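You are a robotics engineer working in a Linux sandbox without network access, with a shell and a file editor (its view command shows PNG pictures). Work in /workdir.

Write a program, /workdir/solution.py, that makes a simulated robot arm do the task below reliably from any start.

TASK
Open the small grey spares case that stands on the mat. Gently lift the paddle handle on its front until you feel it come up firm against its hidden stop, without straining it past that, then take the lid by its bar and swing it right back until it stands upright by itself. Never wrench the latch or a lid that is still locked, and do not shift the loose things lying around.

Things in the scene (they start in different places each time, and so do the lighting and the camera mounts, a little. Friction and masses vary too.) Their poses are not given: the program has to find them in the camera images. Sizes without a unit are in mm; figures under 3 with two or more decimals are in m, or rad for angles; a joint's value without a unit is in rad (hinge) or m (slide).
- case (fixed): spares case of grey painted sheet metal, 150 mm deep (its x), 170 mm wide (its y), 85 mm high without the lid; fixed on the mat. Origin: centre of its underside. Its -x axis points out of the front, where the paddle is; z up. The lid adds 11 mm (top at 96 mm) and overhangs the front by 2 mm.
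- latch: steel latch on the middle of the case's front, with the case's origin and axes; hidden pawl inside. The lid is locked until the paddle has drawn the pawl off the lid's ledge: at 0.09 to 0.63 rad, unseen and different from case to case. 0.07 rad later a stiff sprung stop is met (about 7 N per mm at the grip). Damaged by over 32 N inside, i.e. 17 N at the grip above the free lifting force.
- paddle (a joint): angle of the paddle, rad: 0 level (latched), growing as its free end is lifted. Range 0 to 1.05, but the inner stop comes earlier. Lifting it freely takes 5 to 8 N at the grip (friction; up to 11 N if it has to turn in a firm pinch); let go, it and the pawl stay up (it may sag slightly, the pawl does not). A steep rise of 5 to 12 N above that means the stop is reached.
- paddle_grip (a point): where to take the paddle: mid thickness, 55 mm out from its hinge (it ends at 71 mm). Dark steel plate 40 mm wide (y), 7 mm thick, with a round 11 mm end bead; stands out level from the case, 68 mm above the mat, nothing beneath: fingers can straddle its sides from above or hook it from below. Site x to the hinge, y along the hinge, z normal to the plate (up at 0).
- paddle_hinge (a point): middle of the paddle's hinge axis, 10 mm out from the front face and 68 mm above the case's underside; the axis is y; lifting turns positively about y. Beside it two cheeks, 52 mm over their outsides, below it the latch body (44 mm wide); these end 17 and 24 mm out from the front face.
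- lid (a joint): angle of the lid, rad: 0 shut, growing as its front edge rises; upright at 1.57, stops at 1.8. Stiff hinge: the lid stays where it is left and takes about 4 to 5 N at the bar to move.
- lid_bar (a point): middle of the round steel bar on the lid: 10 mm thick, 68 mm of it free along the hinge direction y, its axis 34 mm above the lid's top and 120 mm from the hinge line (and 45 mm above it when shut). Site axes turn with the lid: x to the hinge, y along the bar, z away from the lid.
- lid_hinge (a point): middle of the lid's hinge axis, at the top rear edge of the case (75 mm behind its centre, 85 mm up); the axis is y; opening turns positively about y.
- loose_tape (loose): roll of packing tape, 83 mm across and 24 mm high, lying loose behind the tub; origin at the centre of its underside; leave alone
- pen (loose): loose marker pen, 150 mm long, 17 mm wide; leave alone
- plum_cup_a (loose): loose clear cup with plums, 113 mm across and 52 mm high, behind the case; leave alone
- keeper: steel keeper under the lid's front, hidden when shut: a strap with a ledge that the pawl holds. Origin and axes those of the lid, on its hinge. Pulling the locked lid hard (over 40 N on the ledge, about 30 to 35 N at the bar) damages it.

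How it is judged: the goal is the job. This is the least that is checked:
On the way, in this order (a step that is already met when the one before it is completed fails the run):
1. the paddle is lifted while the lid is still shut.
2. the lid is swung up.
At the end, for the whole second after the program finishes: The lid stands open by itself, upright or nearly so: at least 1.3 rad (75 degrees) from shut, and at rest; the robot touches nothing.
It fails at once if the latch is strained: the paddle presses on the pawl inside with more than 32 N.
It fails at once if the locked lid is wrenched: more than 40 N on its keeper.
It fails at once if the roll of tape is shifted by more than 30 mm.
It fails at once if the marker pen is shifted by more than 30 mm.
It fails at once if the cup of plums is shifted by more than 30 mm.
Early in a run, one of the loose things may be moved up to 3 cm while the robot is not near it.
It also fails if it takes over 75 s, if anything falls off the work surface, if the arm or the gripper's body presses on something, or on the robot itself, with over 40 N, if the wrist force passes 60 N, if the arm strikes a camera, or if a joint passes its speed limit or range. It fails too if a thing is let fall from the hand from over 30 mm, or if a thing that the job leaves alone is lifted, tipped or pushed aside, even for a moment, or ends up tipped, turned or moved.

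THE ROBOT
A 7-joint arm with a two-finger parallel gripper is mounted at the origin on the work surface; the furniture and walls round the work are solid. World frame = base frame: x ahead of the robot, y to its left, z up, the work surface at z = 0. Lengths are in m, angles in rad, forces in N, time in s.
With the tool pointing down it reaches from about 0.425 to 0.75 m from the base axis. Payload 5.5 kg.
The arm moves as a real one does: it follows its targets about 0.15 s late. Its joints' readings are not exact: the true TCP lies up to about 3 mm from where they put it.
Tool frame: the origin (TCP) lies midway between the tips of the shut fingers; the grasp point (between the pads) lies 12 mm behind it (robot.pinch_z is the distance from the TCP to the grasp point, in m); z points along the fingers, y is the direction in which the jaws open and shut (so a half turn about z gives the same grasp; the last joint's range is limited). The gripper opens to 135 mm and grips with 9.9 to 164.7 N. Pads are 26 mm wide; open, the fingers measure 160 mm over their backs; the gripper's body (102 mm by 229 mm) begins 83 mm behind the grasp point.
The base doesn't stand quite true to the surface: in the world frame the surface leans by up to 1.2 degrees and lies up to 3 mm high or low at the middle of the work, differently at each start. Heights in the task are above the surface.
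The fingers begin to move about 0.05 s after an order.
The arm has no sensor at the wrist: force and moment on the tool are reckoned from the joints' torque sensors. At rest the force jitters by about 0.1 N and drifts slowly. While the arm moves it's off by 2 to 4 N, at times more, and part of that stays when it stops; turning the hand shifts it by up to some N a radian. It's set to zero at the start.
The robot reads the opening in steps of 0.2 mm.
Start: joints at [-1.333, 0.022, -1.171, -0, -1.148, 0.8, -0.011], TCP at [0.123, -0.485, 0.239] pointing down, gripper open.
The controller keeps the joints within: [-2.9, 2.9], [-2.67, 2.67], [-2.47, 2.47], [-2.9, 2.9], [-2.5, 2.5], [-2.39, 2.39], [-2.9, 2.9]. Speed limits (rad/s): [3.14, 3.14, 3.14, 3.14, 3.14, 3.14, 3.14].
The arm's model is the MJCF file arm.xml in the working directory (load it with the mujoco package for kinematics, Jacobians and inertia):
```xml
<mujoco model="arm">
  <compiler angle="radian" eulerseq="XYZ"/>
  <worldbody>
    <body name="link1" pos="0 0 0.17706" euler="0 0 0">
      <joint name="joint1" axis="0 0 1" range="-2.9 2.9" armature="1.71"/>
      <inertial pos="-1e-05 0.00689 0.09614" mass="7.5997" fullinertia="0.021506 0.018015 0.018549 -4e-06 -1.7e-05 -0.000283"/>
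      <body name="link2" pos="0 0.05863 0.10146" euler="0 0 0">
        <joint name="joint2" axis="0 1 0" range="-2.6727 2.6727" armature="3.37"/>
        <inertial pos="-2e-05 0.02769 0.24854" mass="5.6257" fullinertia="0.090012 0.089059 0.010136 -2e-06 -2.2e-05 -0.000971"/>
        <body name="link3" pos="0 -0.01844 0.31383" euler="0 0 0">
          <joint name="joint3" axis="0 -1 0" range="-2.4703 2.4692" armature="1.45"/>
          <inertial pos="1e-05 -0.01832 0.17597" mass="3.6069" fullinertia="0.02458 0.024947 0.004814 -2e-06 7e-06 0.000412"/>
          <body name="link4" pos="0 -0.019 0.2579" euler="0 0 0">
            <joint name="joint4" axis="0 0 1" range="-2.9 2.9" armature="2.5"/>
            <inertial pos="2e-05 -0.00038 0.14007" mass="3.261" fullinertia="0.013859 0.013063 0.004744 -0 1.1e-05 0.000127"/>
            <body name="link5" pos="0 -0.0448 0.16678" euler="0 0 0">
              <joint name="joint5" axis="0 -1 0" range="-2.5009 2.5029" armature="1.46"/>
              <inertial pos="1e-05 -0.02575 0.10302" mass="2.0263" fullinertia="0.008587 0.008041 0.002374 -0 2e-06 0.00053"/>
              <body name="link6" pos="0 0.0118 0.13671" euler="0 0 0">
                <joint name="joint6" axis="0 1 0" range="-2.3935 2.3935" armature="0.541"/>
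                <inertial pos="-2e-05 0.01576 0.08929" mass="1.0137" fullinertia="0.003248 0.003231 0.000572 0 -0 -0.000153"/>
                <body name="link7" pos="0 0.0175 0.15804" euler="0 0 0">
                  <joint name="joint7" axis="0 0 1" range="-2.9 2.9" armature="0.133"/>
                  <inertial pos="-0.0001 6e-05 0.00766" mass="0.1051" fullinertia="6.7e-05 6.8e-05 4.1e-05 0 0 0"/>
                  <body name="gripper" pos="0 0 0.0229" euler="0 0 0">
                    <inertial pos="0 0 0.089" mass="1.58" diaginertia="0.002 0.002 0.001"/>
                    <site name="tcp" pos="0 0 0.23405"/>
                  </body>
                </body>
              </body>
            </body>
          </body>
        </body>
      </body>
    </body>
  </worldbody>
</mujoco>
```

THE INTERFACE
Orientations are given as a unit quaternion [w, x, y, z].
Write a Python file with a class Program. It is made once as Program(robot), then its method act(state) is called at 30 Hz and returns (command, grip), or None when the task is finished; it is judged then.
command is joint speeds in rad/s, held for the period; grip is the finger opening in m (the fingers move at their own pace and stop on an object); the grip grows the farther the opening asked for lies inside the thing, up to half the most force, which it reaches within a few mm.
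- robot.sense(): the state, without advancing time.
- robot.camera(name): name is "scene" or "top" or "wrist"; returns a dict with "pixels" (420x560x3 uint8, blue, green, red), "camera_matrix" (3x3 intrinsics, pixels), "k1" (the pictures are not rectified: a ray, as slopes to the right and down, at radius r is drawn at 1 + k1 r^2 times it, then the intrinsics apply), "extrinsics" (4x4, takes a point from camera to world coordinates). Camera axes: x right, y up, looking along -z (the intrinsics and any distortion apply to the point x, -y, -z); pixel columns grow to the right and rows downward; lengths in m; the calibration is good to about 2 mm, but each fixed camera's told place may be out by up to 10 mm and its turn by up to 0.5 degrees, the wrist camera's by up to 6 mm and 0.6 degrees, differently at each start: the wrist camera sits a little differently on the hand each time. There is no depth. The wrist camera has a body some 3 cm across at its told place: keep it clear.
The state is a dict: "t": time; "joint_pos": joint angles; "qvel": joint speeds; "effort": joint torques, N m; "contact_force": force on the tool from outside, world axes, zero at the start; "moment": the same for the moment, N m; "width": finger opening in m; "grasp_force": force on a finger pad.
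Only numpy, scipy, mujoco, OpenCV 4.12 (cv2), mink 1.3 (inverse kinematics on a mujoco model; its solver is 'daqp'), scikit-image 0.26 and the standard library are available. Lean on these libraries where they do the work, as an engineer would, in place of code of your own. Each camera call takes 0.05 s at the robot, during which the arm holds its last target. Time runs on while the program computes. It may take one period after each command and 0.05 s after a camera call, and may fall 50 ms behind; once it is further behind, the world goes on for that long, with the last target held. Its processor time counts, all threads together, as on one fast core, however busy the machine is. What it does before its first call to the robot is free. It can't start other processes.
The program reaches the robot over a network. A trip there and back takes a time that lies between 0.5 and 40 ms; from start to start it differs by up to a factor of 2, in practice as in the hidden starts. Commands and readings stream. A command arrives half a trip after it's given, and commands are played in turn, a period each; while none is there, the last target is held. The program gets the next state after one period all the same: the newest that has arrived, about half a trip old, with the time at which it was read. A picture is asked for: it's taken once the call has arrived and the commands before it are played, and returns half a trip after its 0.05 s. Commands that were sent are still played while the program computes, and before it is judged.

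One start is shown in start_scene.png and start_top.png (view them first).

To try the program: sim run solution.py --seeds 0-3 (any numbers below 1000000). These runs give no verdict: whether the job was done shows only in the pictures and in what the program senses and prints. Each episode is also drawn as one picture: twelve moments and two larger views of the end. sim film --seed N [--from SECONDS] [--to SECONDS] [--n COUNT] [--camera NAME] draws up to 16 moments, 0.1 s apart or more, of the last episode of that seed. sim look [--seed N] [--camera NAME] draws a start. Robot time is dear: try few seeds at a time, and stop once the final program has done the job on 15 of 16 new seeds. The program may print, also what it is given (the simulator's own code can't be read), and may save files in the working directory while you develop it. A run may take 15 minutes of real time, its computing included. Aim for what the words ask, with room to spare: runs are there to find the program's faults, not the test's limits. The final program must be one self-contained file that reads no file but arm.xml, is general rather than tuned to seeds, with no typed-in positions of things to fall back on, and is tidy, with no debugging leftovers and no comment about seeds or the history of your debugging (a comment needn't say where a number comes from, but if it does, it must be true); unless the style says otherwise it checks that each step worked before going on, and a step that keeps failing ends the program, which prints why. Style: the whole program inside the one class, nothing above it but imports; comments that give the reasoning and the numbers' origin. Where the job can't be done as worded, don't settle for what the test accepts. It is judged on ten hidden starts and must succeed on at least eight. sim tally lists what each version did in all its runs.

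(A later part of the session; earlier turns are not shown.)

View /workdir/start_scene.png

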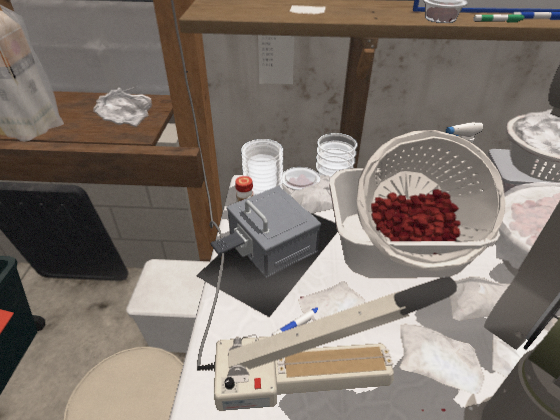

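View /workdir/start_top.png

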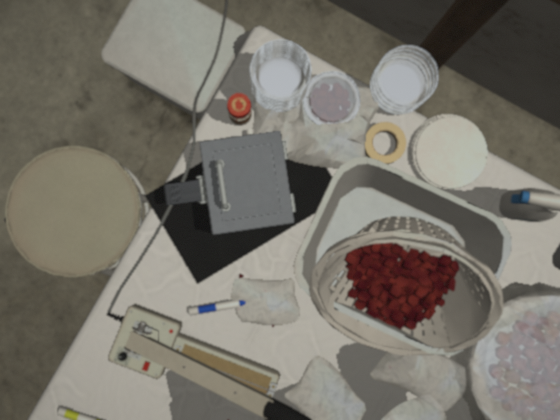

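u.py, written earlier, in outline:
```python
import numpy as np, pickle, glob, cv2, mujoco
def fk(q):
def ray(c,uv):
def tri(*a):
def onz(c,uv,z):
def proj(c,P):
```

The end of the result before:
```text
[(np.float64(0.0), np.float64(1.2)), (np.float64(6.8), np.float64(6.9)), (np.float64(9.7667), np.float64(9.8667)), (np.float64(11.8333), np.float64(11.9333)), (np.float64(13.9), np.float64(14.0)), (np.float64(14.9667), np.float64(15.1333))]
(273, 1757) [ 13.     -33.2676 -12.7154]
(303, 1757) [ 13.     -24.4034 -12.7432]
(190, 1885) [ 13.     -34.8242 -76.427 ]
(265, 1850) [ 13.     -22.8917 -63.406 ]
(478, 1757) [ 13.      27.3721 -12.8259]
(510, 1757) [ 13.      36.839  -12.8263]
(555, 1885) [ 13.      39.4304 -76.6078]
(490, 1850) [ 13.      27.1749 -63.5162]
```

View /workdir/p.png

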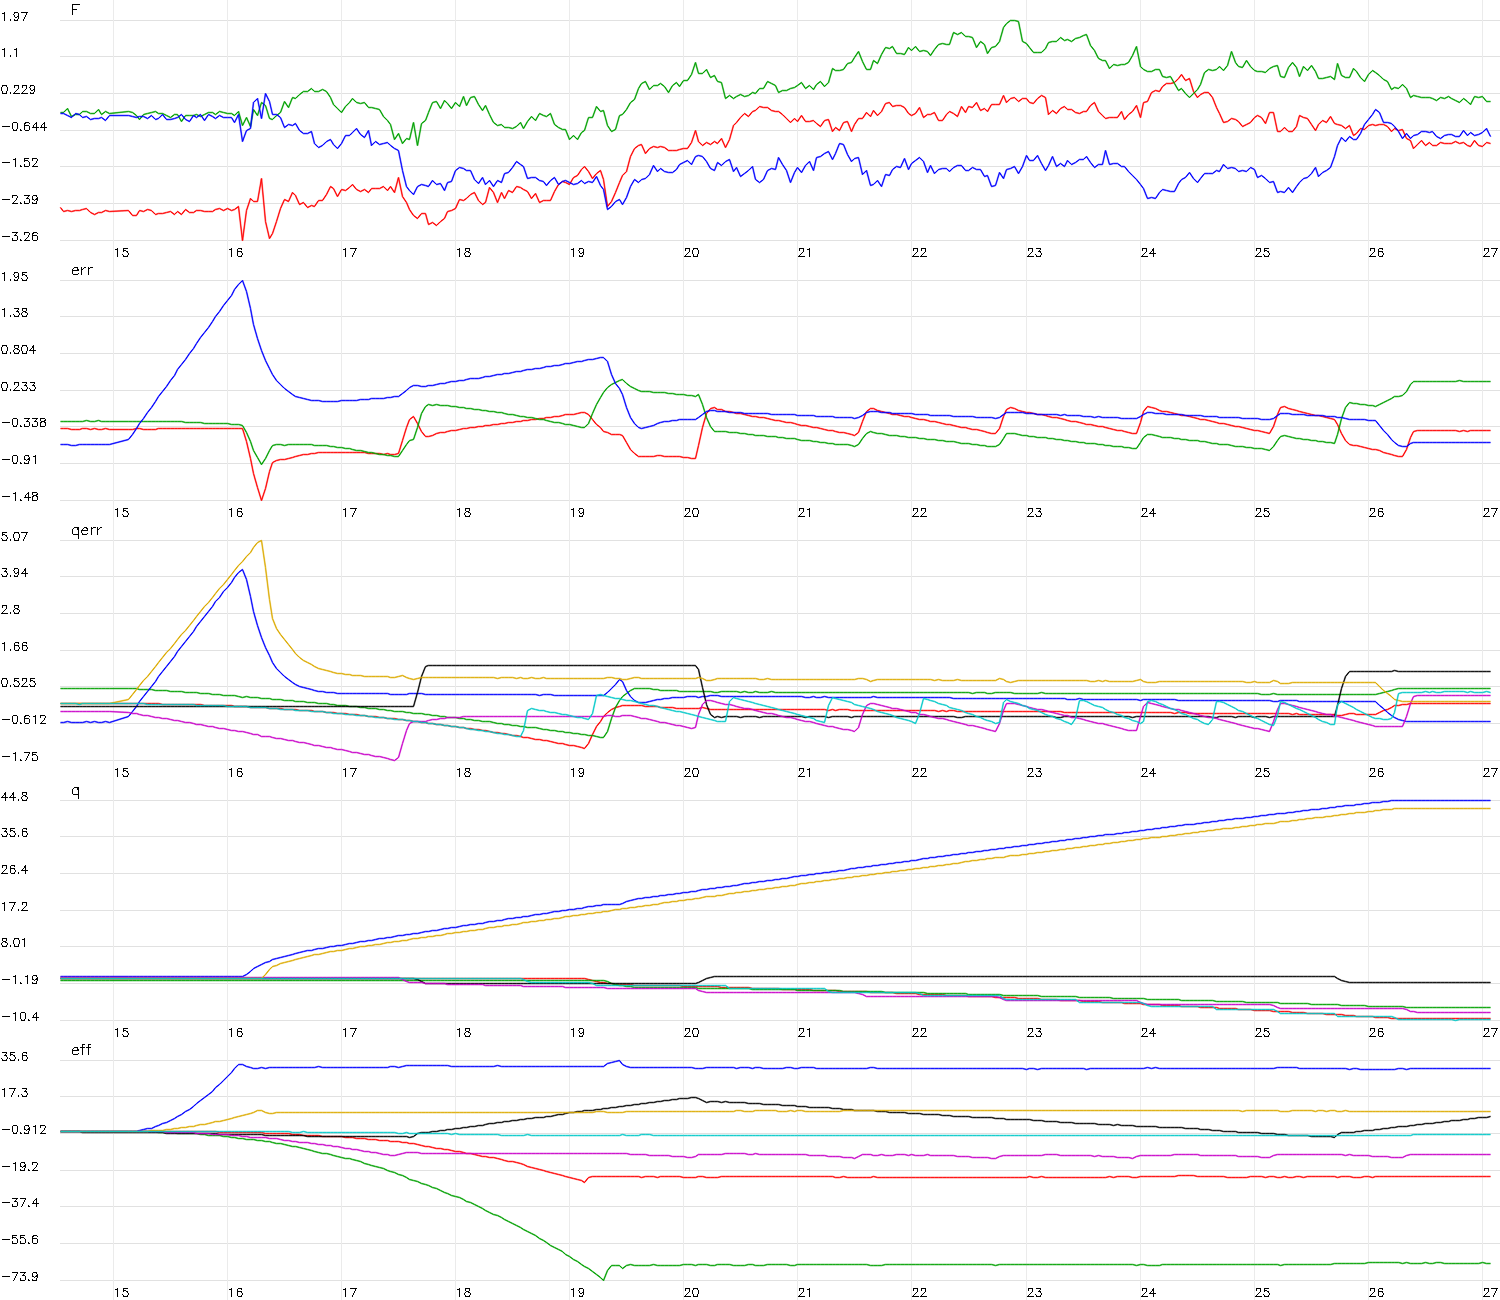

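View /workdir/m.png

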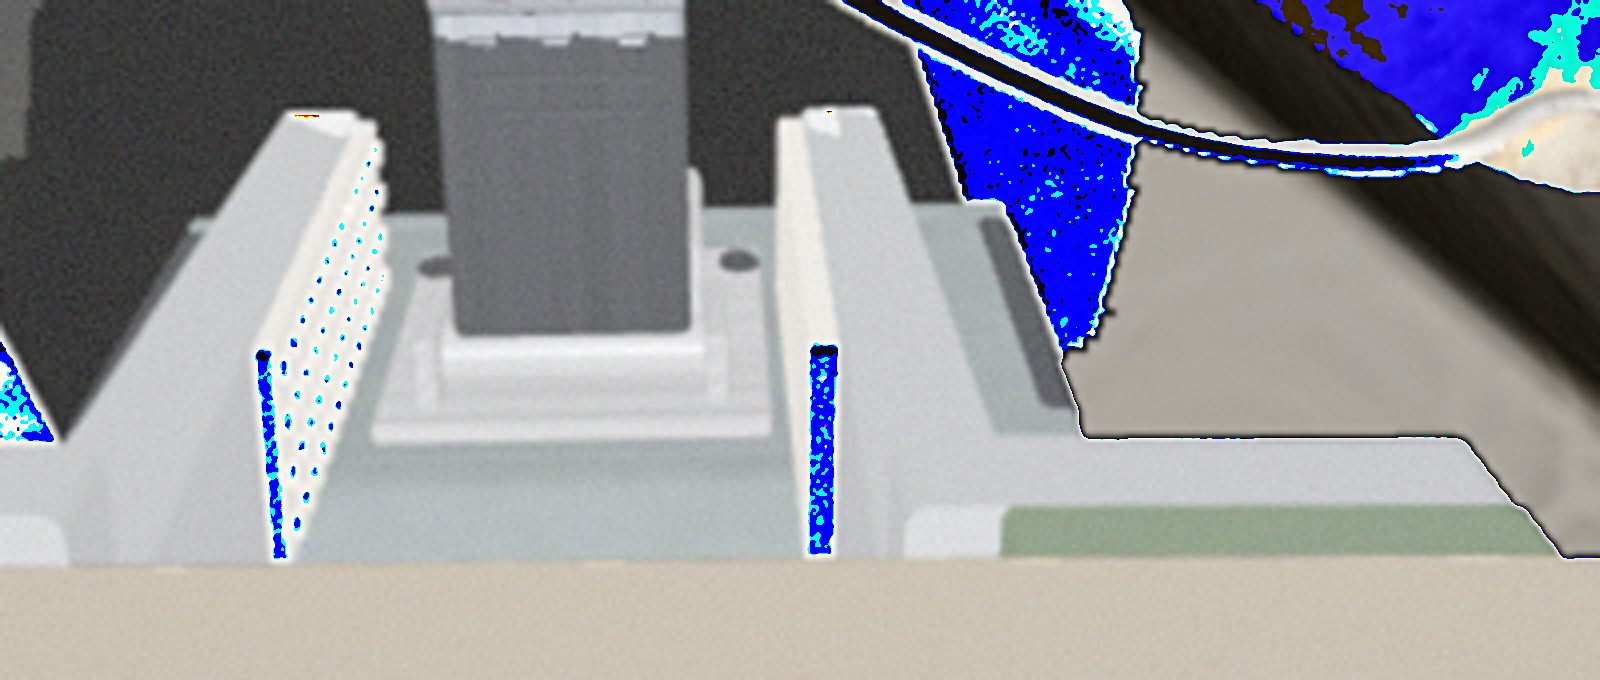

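```bash
cd /workdir; cat > solution.py <<'E'
import cv2
import mink
import mujoco
import numpy as np
from scipy.ndimage import map_coordinates
from scipy.optimize import least_squares
from scipy.spatial.transform import Rotation, Slerp


class Program:
    """Find the spares case, lift its paddle to the stop by feel, and swing the lid upright.

    The job is one generator, `job`, which yields a joint target each period. Lengths are
    in m; points are in the case's frame unless their name or comment says otherwise.
    """

    DT = 1 / 30

    # The case, from the task's description.
    LID_TOP = 0.096
    LID_FRONT, LID_REAR, LID_SIDE = -0.077, 0.075, 0.085
    LID_HINGE = np.array([0.075, 0.0, 0.085])
    BAR_ARM = np.array([-0.120, 0.0, 0.045])        # lid hinge to bar, lid shut
    BAR_THICK = 0.010
    PADDLE_HINGE = np.array([-0.085, 0.0, 0.068])
    PADDLE_ARM = np.array([-0.055, 0.0, 0.0])       # paddle hinge to grip, paddle level
    PADDLE_WIDE = 0.040

    class Failed(Exception):
        """A step did not work and cannot be put right; the message says why."""

    def __init__(self, robot):
        cv2.setNumThreads(1)
        self.robot = robot
        model = mujoco.MjModel.from_xml_path("arm.xml")
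        self.arm = mink.Configuration(model)
        self.tcp_task = mink.FrameTask("tcp", "site", position_cost=1.0, orientation_cost=0.3)
        self.limits = [mink.ConfigurationLimit(model, min_distance_from_limits=0.05)]
        self.state = None
        self.target = None      # joint target: the sum of the speeds commanded so far
        self.grip = 0.135
        self.case = None        # 4x4, case to world
        self.mount = np.eye(4)  # 4x4, the wrist camera's true frame in its told frame
        self.steps = self.job()

    def act(self, state):
        self.state = state
        if self.target is None:
            self.target = np.array(state["joint_pos"])
        try:
            target = next(self.steps)
        except StopIteration:
            return None
        speed = (target - self.target) / self.DT
        self.target = target
        return speed, self.grip

    # ------------------------------------------------------------------ geometry

    @staticmethod
    def frame(position, rotvec):
        pose = np.eye(4)
        pose[:3, :3] = Rotation.from_rotvec(rotvec).as_matrix()
        pose[:3, 3] = position
        return pose

    @staticmethod
    def apply(pose, points):
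        return points @ pose[:3, :3].T + pose[:3, 3]

    @staticmethod
    def swung(vector, angle):
        """A vector turned about y, the direction of both hinges."""
        return Rotation.from_rotvec([0, angle, 0]).apply(vector)

    def hand(self, point, turn, lean=0.0):
        """World pose of the TCP at a point, fingers down.

        `turn` is the bearing of the tool's x (the camera's side) from the case's x;
        `lean` tips the gripper's body towards the case's +y.
        """
        pose = np.eye(4)
        pose[:3, :3] = Rotation.from_euler("xzx", [np.pi, turn, -lean]).as_matrix()
        pose[:3, 3] = point
        return self.case @ pose

    # ------------------------------------------------------------------ seeing

    def project(self, camera, pose, points):
        """Pixels of points, given the camera's pose in the points' frame."""
        local = (points - pose[:3, 3]) @ pose[:3, :3]
        slope = local[:, :2] * [1, -1] / -local[:, 2:]
        slope = slope * (1 + camera["k1"] * (slope ** 2).sum(1, keepdims=True))
        matrix = camera["camera_matrix"]
        return slope @ matrix[:2, :2].T + matrix[:2, 2]

    @staticmethod
    def log_image(camera):
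        """In log brightness an edge is as strong in shadow as in full light."""
        return np.log(camera["pixels"].astype(np.float32) + 10)

    def footprint(self, camera):
        """Corners of the world x, y box that a camera sees at the height of the lid."""
        rows, cols = camera["pixels"].shape[:2]
        corners = np.array([[0, 0], [cols, 0], [0, rows], [cols, rows]], float)
        slope = cv2.undistortPoints(corners[:, None], camera["camera_matrix"],
                                    np.array([camera["k1"], 0, 0, 0]))[:, 0]
        pose = camera["extrinsics"]
        rays = np.c_[slope * [1, -1], -np.ones(4)] @ pose[:3, :3].T
        hits = pose[:2, 3] + rays[:, :2] * (self.LID_TOP - pose[2, 3]) / rays[:, 2:]
        return hits.min(0), hits.max(0)

    def match(self, camera, low, high, yaws, cell, lines):
        """Search a box of the world for the case's outline; returns (score, case pose).

        The picture is resampled onto the lid's plane, where the outline has a known size.
        Only the direction of the edges is scored, since the paint's shade and the light vary.
        """
        xs, ys = np.arange(low[0], high[0], cell), np.arange(low[1], high[1], cell)
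        x, y = np.meshgrid(xs, ys)
        plane = np.c_[x.ravel(), y.ravel(), np.full(x.size, self.LID_TOP)]
        pixels = self.project(camera, camera["extrinsics"], plane).reshape(*x.shape, 2)
        image = cv2.remap(cv2.GaussianBlur(self.log_image(camera).mean(2), (0, 0), 0.7),
                          pixels.astype(np.float32), None, cv2.INTER_LINEAR,
                          borderMode=cv2.BORDER_REPLICATE)
        gx, gy = cv2.Sobel(image, -1, 1, 0) / 8, cv2.Sobel(image, -1, 0, 1) / 8
        norm = gx ** 2 + gy ** 2 + 0.015 ** 2   # under 1.5 % a cell is texture or noise
        # The doubled angle of the gradient ignores which side of an edge is the darker.
        maps = (gx ** 2 - gy ** 2) / norm, 2 * gx * gy / norm, (gx ** 2 + gy ** 2) / norm

        ends = np.array(lines)
        counts = (np.linalg.norm(ends[:, 1] - ends[:, 0], axis=1) / cell).astype(int)
        outline = np.vstack([np.linspace(a, b, n) for (a, b), n in zip(ends, counts)])
        run = ends[:, 1] - ends[:, 0]
        normal = np.repeat(np.arctan2(run[:, 0], -run[:, 1]), counts)
        plain = np.mgrid[-0.015:0.045:0.004, -0.05:0.05:0.004].reshape(2, -1).T  # bare lid
        half = int(np.linalg.norm(outline, axis=1).max() / cell) + 2

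        best = (-np.inf, None)
        for yaw in yaws:
            turn = Rotation.from_rotvec([0, 0, yaw]).as_matrix()[:2, :2]
            parts = ((outline, np.cos(2 * (normal + yaw))), (outline, np.sin(2 * (normal + yaw))),
                     (plain, -0.5))             # edges on the bare lid count against a match
            score = 0
            for layer, (points, weights) in zip(maps, parts):
                kernel = np.zeros((2 * half + 1,) * 2, np.float32)
                col, row = (np.rint(points @ turn.T / cell).astype(int) + half).T
                np.add.at(kernel, (row, col), weights / len(points))
                score = score + cv2.filter2D(layer, -1, kernel, borderType=cv2.BORDER_CONSTANT)
            _, peak, _, (col, row) = cv2.minMaxLoc(score)
            if peak > best[0]:
                best = peak, self.frame([xs[col], ys[row], 0], [0, 0, yaw])
        return best

    def lid_outline(self):
        front, rear, side = self.LID_FRONT, self.LID_REAR, self.LID_SIDE
        return [((front, -side), (rear, -side)), ((front, side), (rear, side)),
                ((rear, -side), (rear, side)),
                ((front, -side), (front, -0.028)), ((front, 0.028), (front, side))]  # latch between

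    def edge_model(self):
        """Points on the shut case's edges, with each edge's direction."""
        front, rear, side, top = self.LID_FRONT, self.LID_REAR, self.LID_SIDE, self.LID_TOP
        lines = [((front, -0.078, top), (front, -0.034, top)), ((front, 0.034, top), (front, 0.078, top)),
                 ((rear, -0.078, top), (rear, 0.078, top))]
        for sign in (-1, 1):
            lines.append(((-0.070, sign * side, top), (0.068, sign * side, top)))
        points, along = [], []
        for a, b in np.array(lines):
            length = np.linalg.norm(b - a)
            count = int(length / 0.004)
            points.append(np.linspace(a, b, count))
            along.append(np.tile((b - a) / length, (count, 1)))
        return np.vstack(points), np.vstack(along)

    def find_edges(self, camera, pose, reach):
        """Look up to `reach` pixels across each model edge for the picture's edge.

        Returns the model points that found one, the pixels found and the edges' normals.
        """
        points, along = self.edge_model()
        pixels = self.project(camera, pose, points)
        normals = (self.project(camera, pose, points + 0.001 * along) - pixels)[:, ::-1] * [1, -1]
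        normals /= np.linalg.norm(normals, axis=1, keepdims=True)
        offsets = np.arange(-reach, reach + 0.01, 0.25)
        probes = pixels[:, None] + offsets[:, None] * normals[:, None]
        image = cv2.GaussianBlur(camera["pixels"].astype(np.float32), (0, 0), 0.8)
        ahead, behind = (cv2.remap(image, (probes + step * normals[:, None]).astype(np.float32),
                                   None, cv2.INTER_LINEAR, borderMode=cv2.BORDER_REPLICATE)
                         for step in (0.5, -0.5))
        strength = np.linalg.norm(ahead - behind, axis=2)
        peak = strength.argmax(1)
        index = np.arange(len(points))
        found = (peak > 0) & (peak < len(offsets) - 1) & (strength[index, peak] > 3)
        return points[found], probes[index, peak][found], normals[found]

    def fit(self, views, start):
        """Fit the case's pose and the wrist camera's mount to edges found in wrist pictures.

        `views` pairs each picture with its edges. Returns the case's pose, the mount's
        error and the edges' misfit in pixels.
        """
        def unpack(x):
            return start @ self.frame(x[:3], x[3:6]), self.frame(x[6:9], x[9:])

        def misfit(x):
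            case, mount = unpack(x)
            to_case = np.linalg.inv(case)
            return np.concatenate([
                ((self.project(camera, to_case @ camera["extrinsics"] @ mount, points) - pixels)
                 * normals).sum(1) for camera, (points, pixels, normals) in views])

        # Spreads are about half the stated bounds: the surface's height and lean, the
        # mount's place and turn. The case's place and yaw are left free.
        spread = np.array([1, 1, 0.003, 0.01, 0.01, 1, 0.003, 0.003, 0.003, 0.005, 0.005, 0.005])

        def residuals(x):
            error = misfit(x)
            # Cauchy loss on the edges alone, so that a shadow's edge has no pull.
            return np.r_[np.sign(error) * np.sqrt(np.log1p(error ** 2)), x / spread]

        x = least_squares(residuals, np.zeros(12), x_scale=0.003, method="lm", xtol=1e-4).x
        return (*unpack(x), misfit(x))
E
cat > tfit.py <<'E'
from u import *
from solution import Program
from scipy.spatial.transform import Rotation as Ro
import time
P=Program(None)
log,views,b=pickle.load(open(sorted(glob.glob('data/e_*'))[0],'rb'))
V=[]
for c,st in views[2:5]:
    t=time.process_time()
    sc,case=P.match(c,b[1:3]-.15,b[1:3]+.15,b[3]+np.radians(np.arange(-6,6.1,1.5)),.002,P.lid_outline())
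    pose=np.linalg.inv(case)@c['extrinsics']
    for r in (7,3):
        e=P.find_edges(c,pose,r); cs,mt,er=P.fit([(c,e)],case); pose=np.linalg.inv(cs)@c['extrinsics']@mt
    print(sc,case[:3,3],cs[:3,3],len(er),np.median(abs(er)),time.process_time()-t)
    V.append((c,e))
cs,mt,er=P.fit(V,case);print(cs[:3,3],Ro.from_matrix(cs[:3,:3]).as_euler('xyz',True),mt[:3,3],Ro.from_matrix(mt[:3,:3]).as_rotvec(True),np.median(abs(er)))
ims=[]
for c,st in views[2:6]:
    im=cv2.resize(np.clip(c['pixels']*1.5,0,255).astype(np.uint8),None,fx=3,fy=3,interpolation=cv2.INTER_CUBIC)
    pose=np.linalg.inv(cs)@c['extrinsics']@mt
    pts=np.vstack([P.edge_model()[0],np.linspace((-.045,-.034,.13),(-.045,.034,.13),10)]+[np.linspace((-.156,s,.0715),(-.085,s,.0715),10) for s in(-.02,.02)])
    uv=P.project(c,pose,pts)*3+1
    for p in uv: cv2.circle(im,tuple(np.rint(p).astype(int)),1,(0,0,255),-1)
    ims.append(im[0:1150,300:1350])
cv2.imwrite('m.png',np.vstack([np.hstack(ims[:2]),np.hstack(ims[2:])]))
E
python tfit.py
```

View /workdir/m.png

```text
Traceback (most recent call last):
  File "/workdir/tfit.py", line 5, in <module>
    P=Program(None)
  File "/workdir/solution.py", line 44, in __init__
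    self.steps = self.job()
                 ^^^^^^^^
AttributeError: 'Program' object has no attribute 'job'
```

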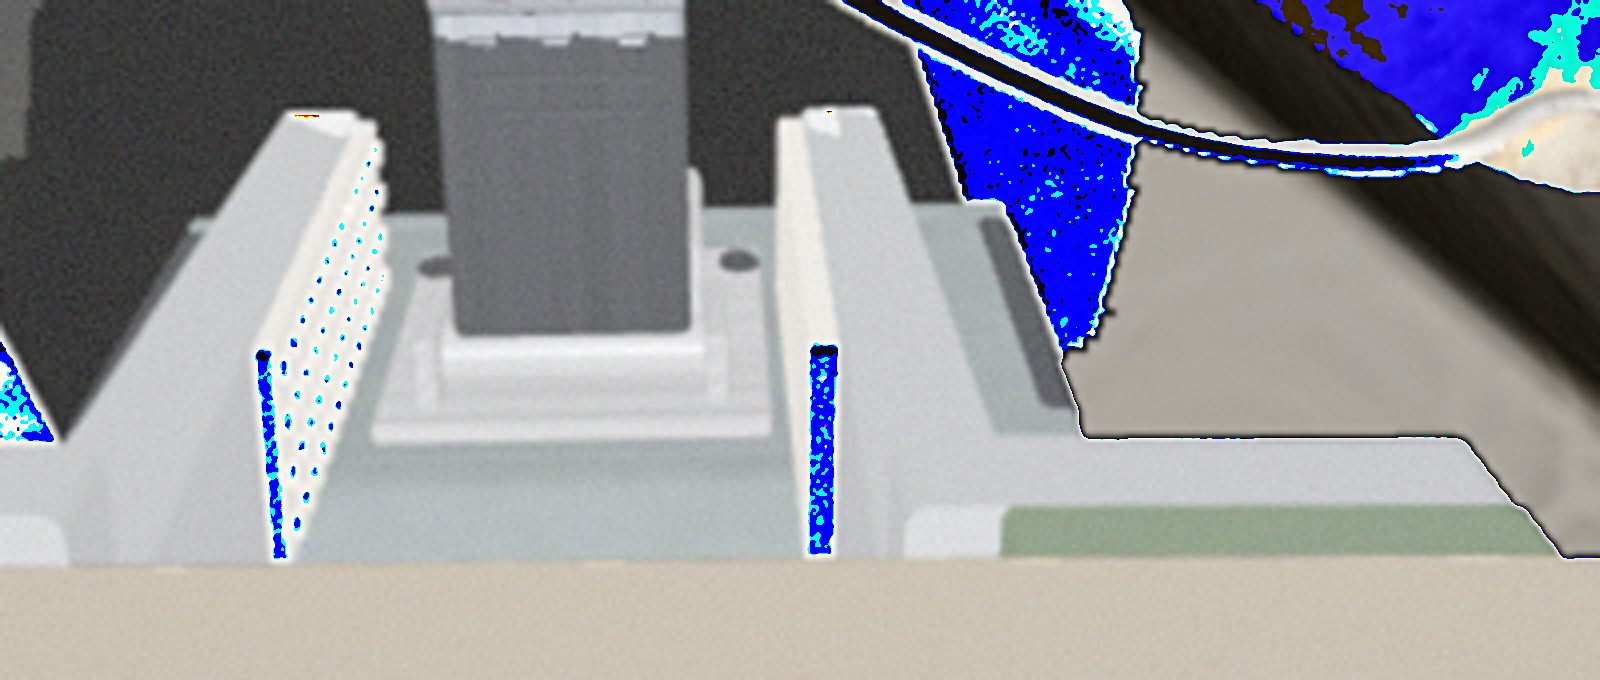

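```bash
cd /workdir; sed -i 's/^P=Program(None)/Program.job=lambda s:None;P=Program(None)/' tfit.py; python tfit.py
```

View /workdir/m.png

```text
0.6480414271354675 [0.5822 0.1644 0.    ] [0.5801 0.166  0.0037] 104 0.24917754297153488 0.08527591699999992
0.5163171887397766 [0.5702 0.1624 0.    ] [0.5736 0.1647 0.0039] 91 0.20065255420137748 0.07723788899999984
0.5373503565788269 [0.5822 0.1584 0.    ] [0.5811 0.1636 0.0033] 92 0.3152396679867263 0.07581924900000003
[0.5751 0.1677 0.0042] [ -0.822    1.1277 -80.6539] [ 0.0002  0.0009 -0.0041] [ 0.451   0.2203 -1.5261] 0.432481152544954
```

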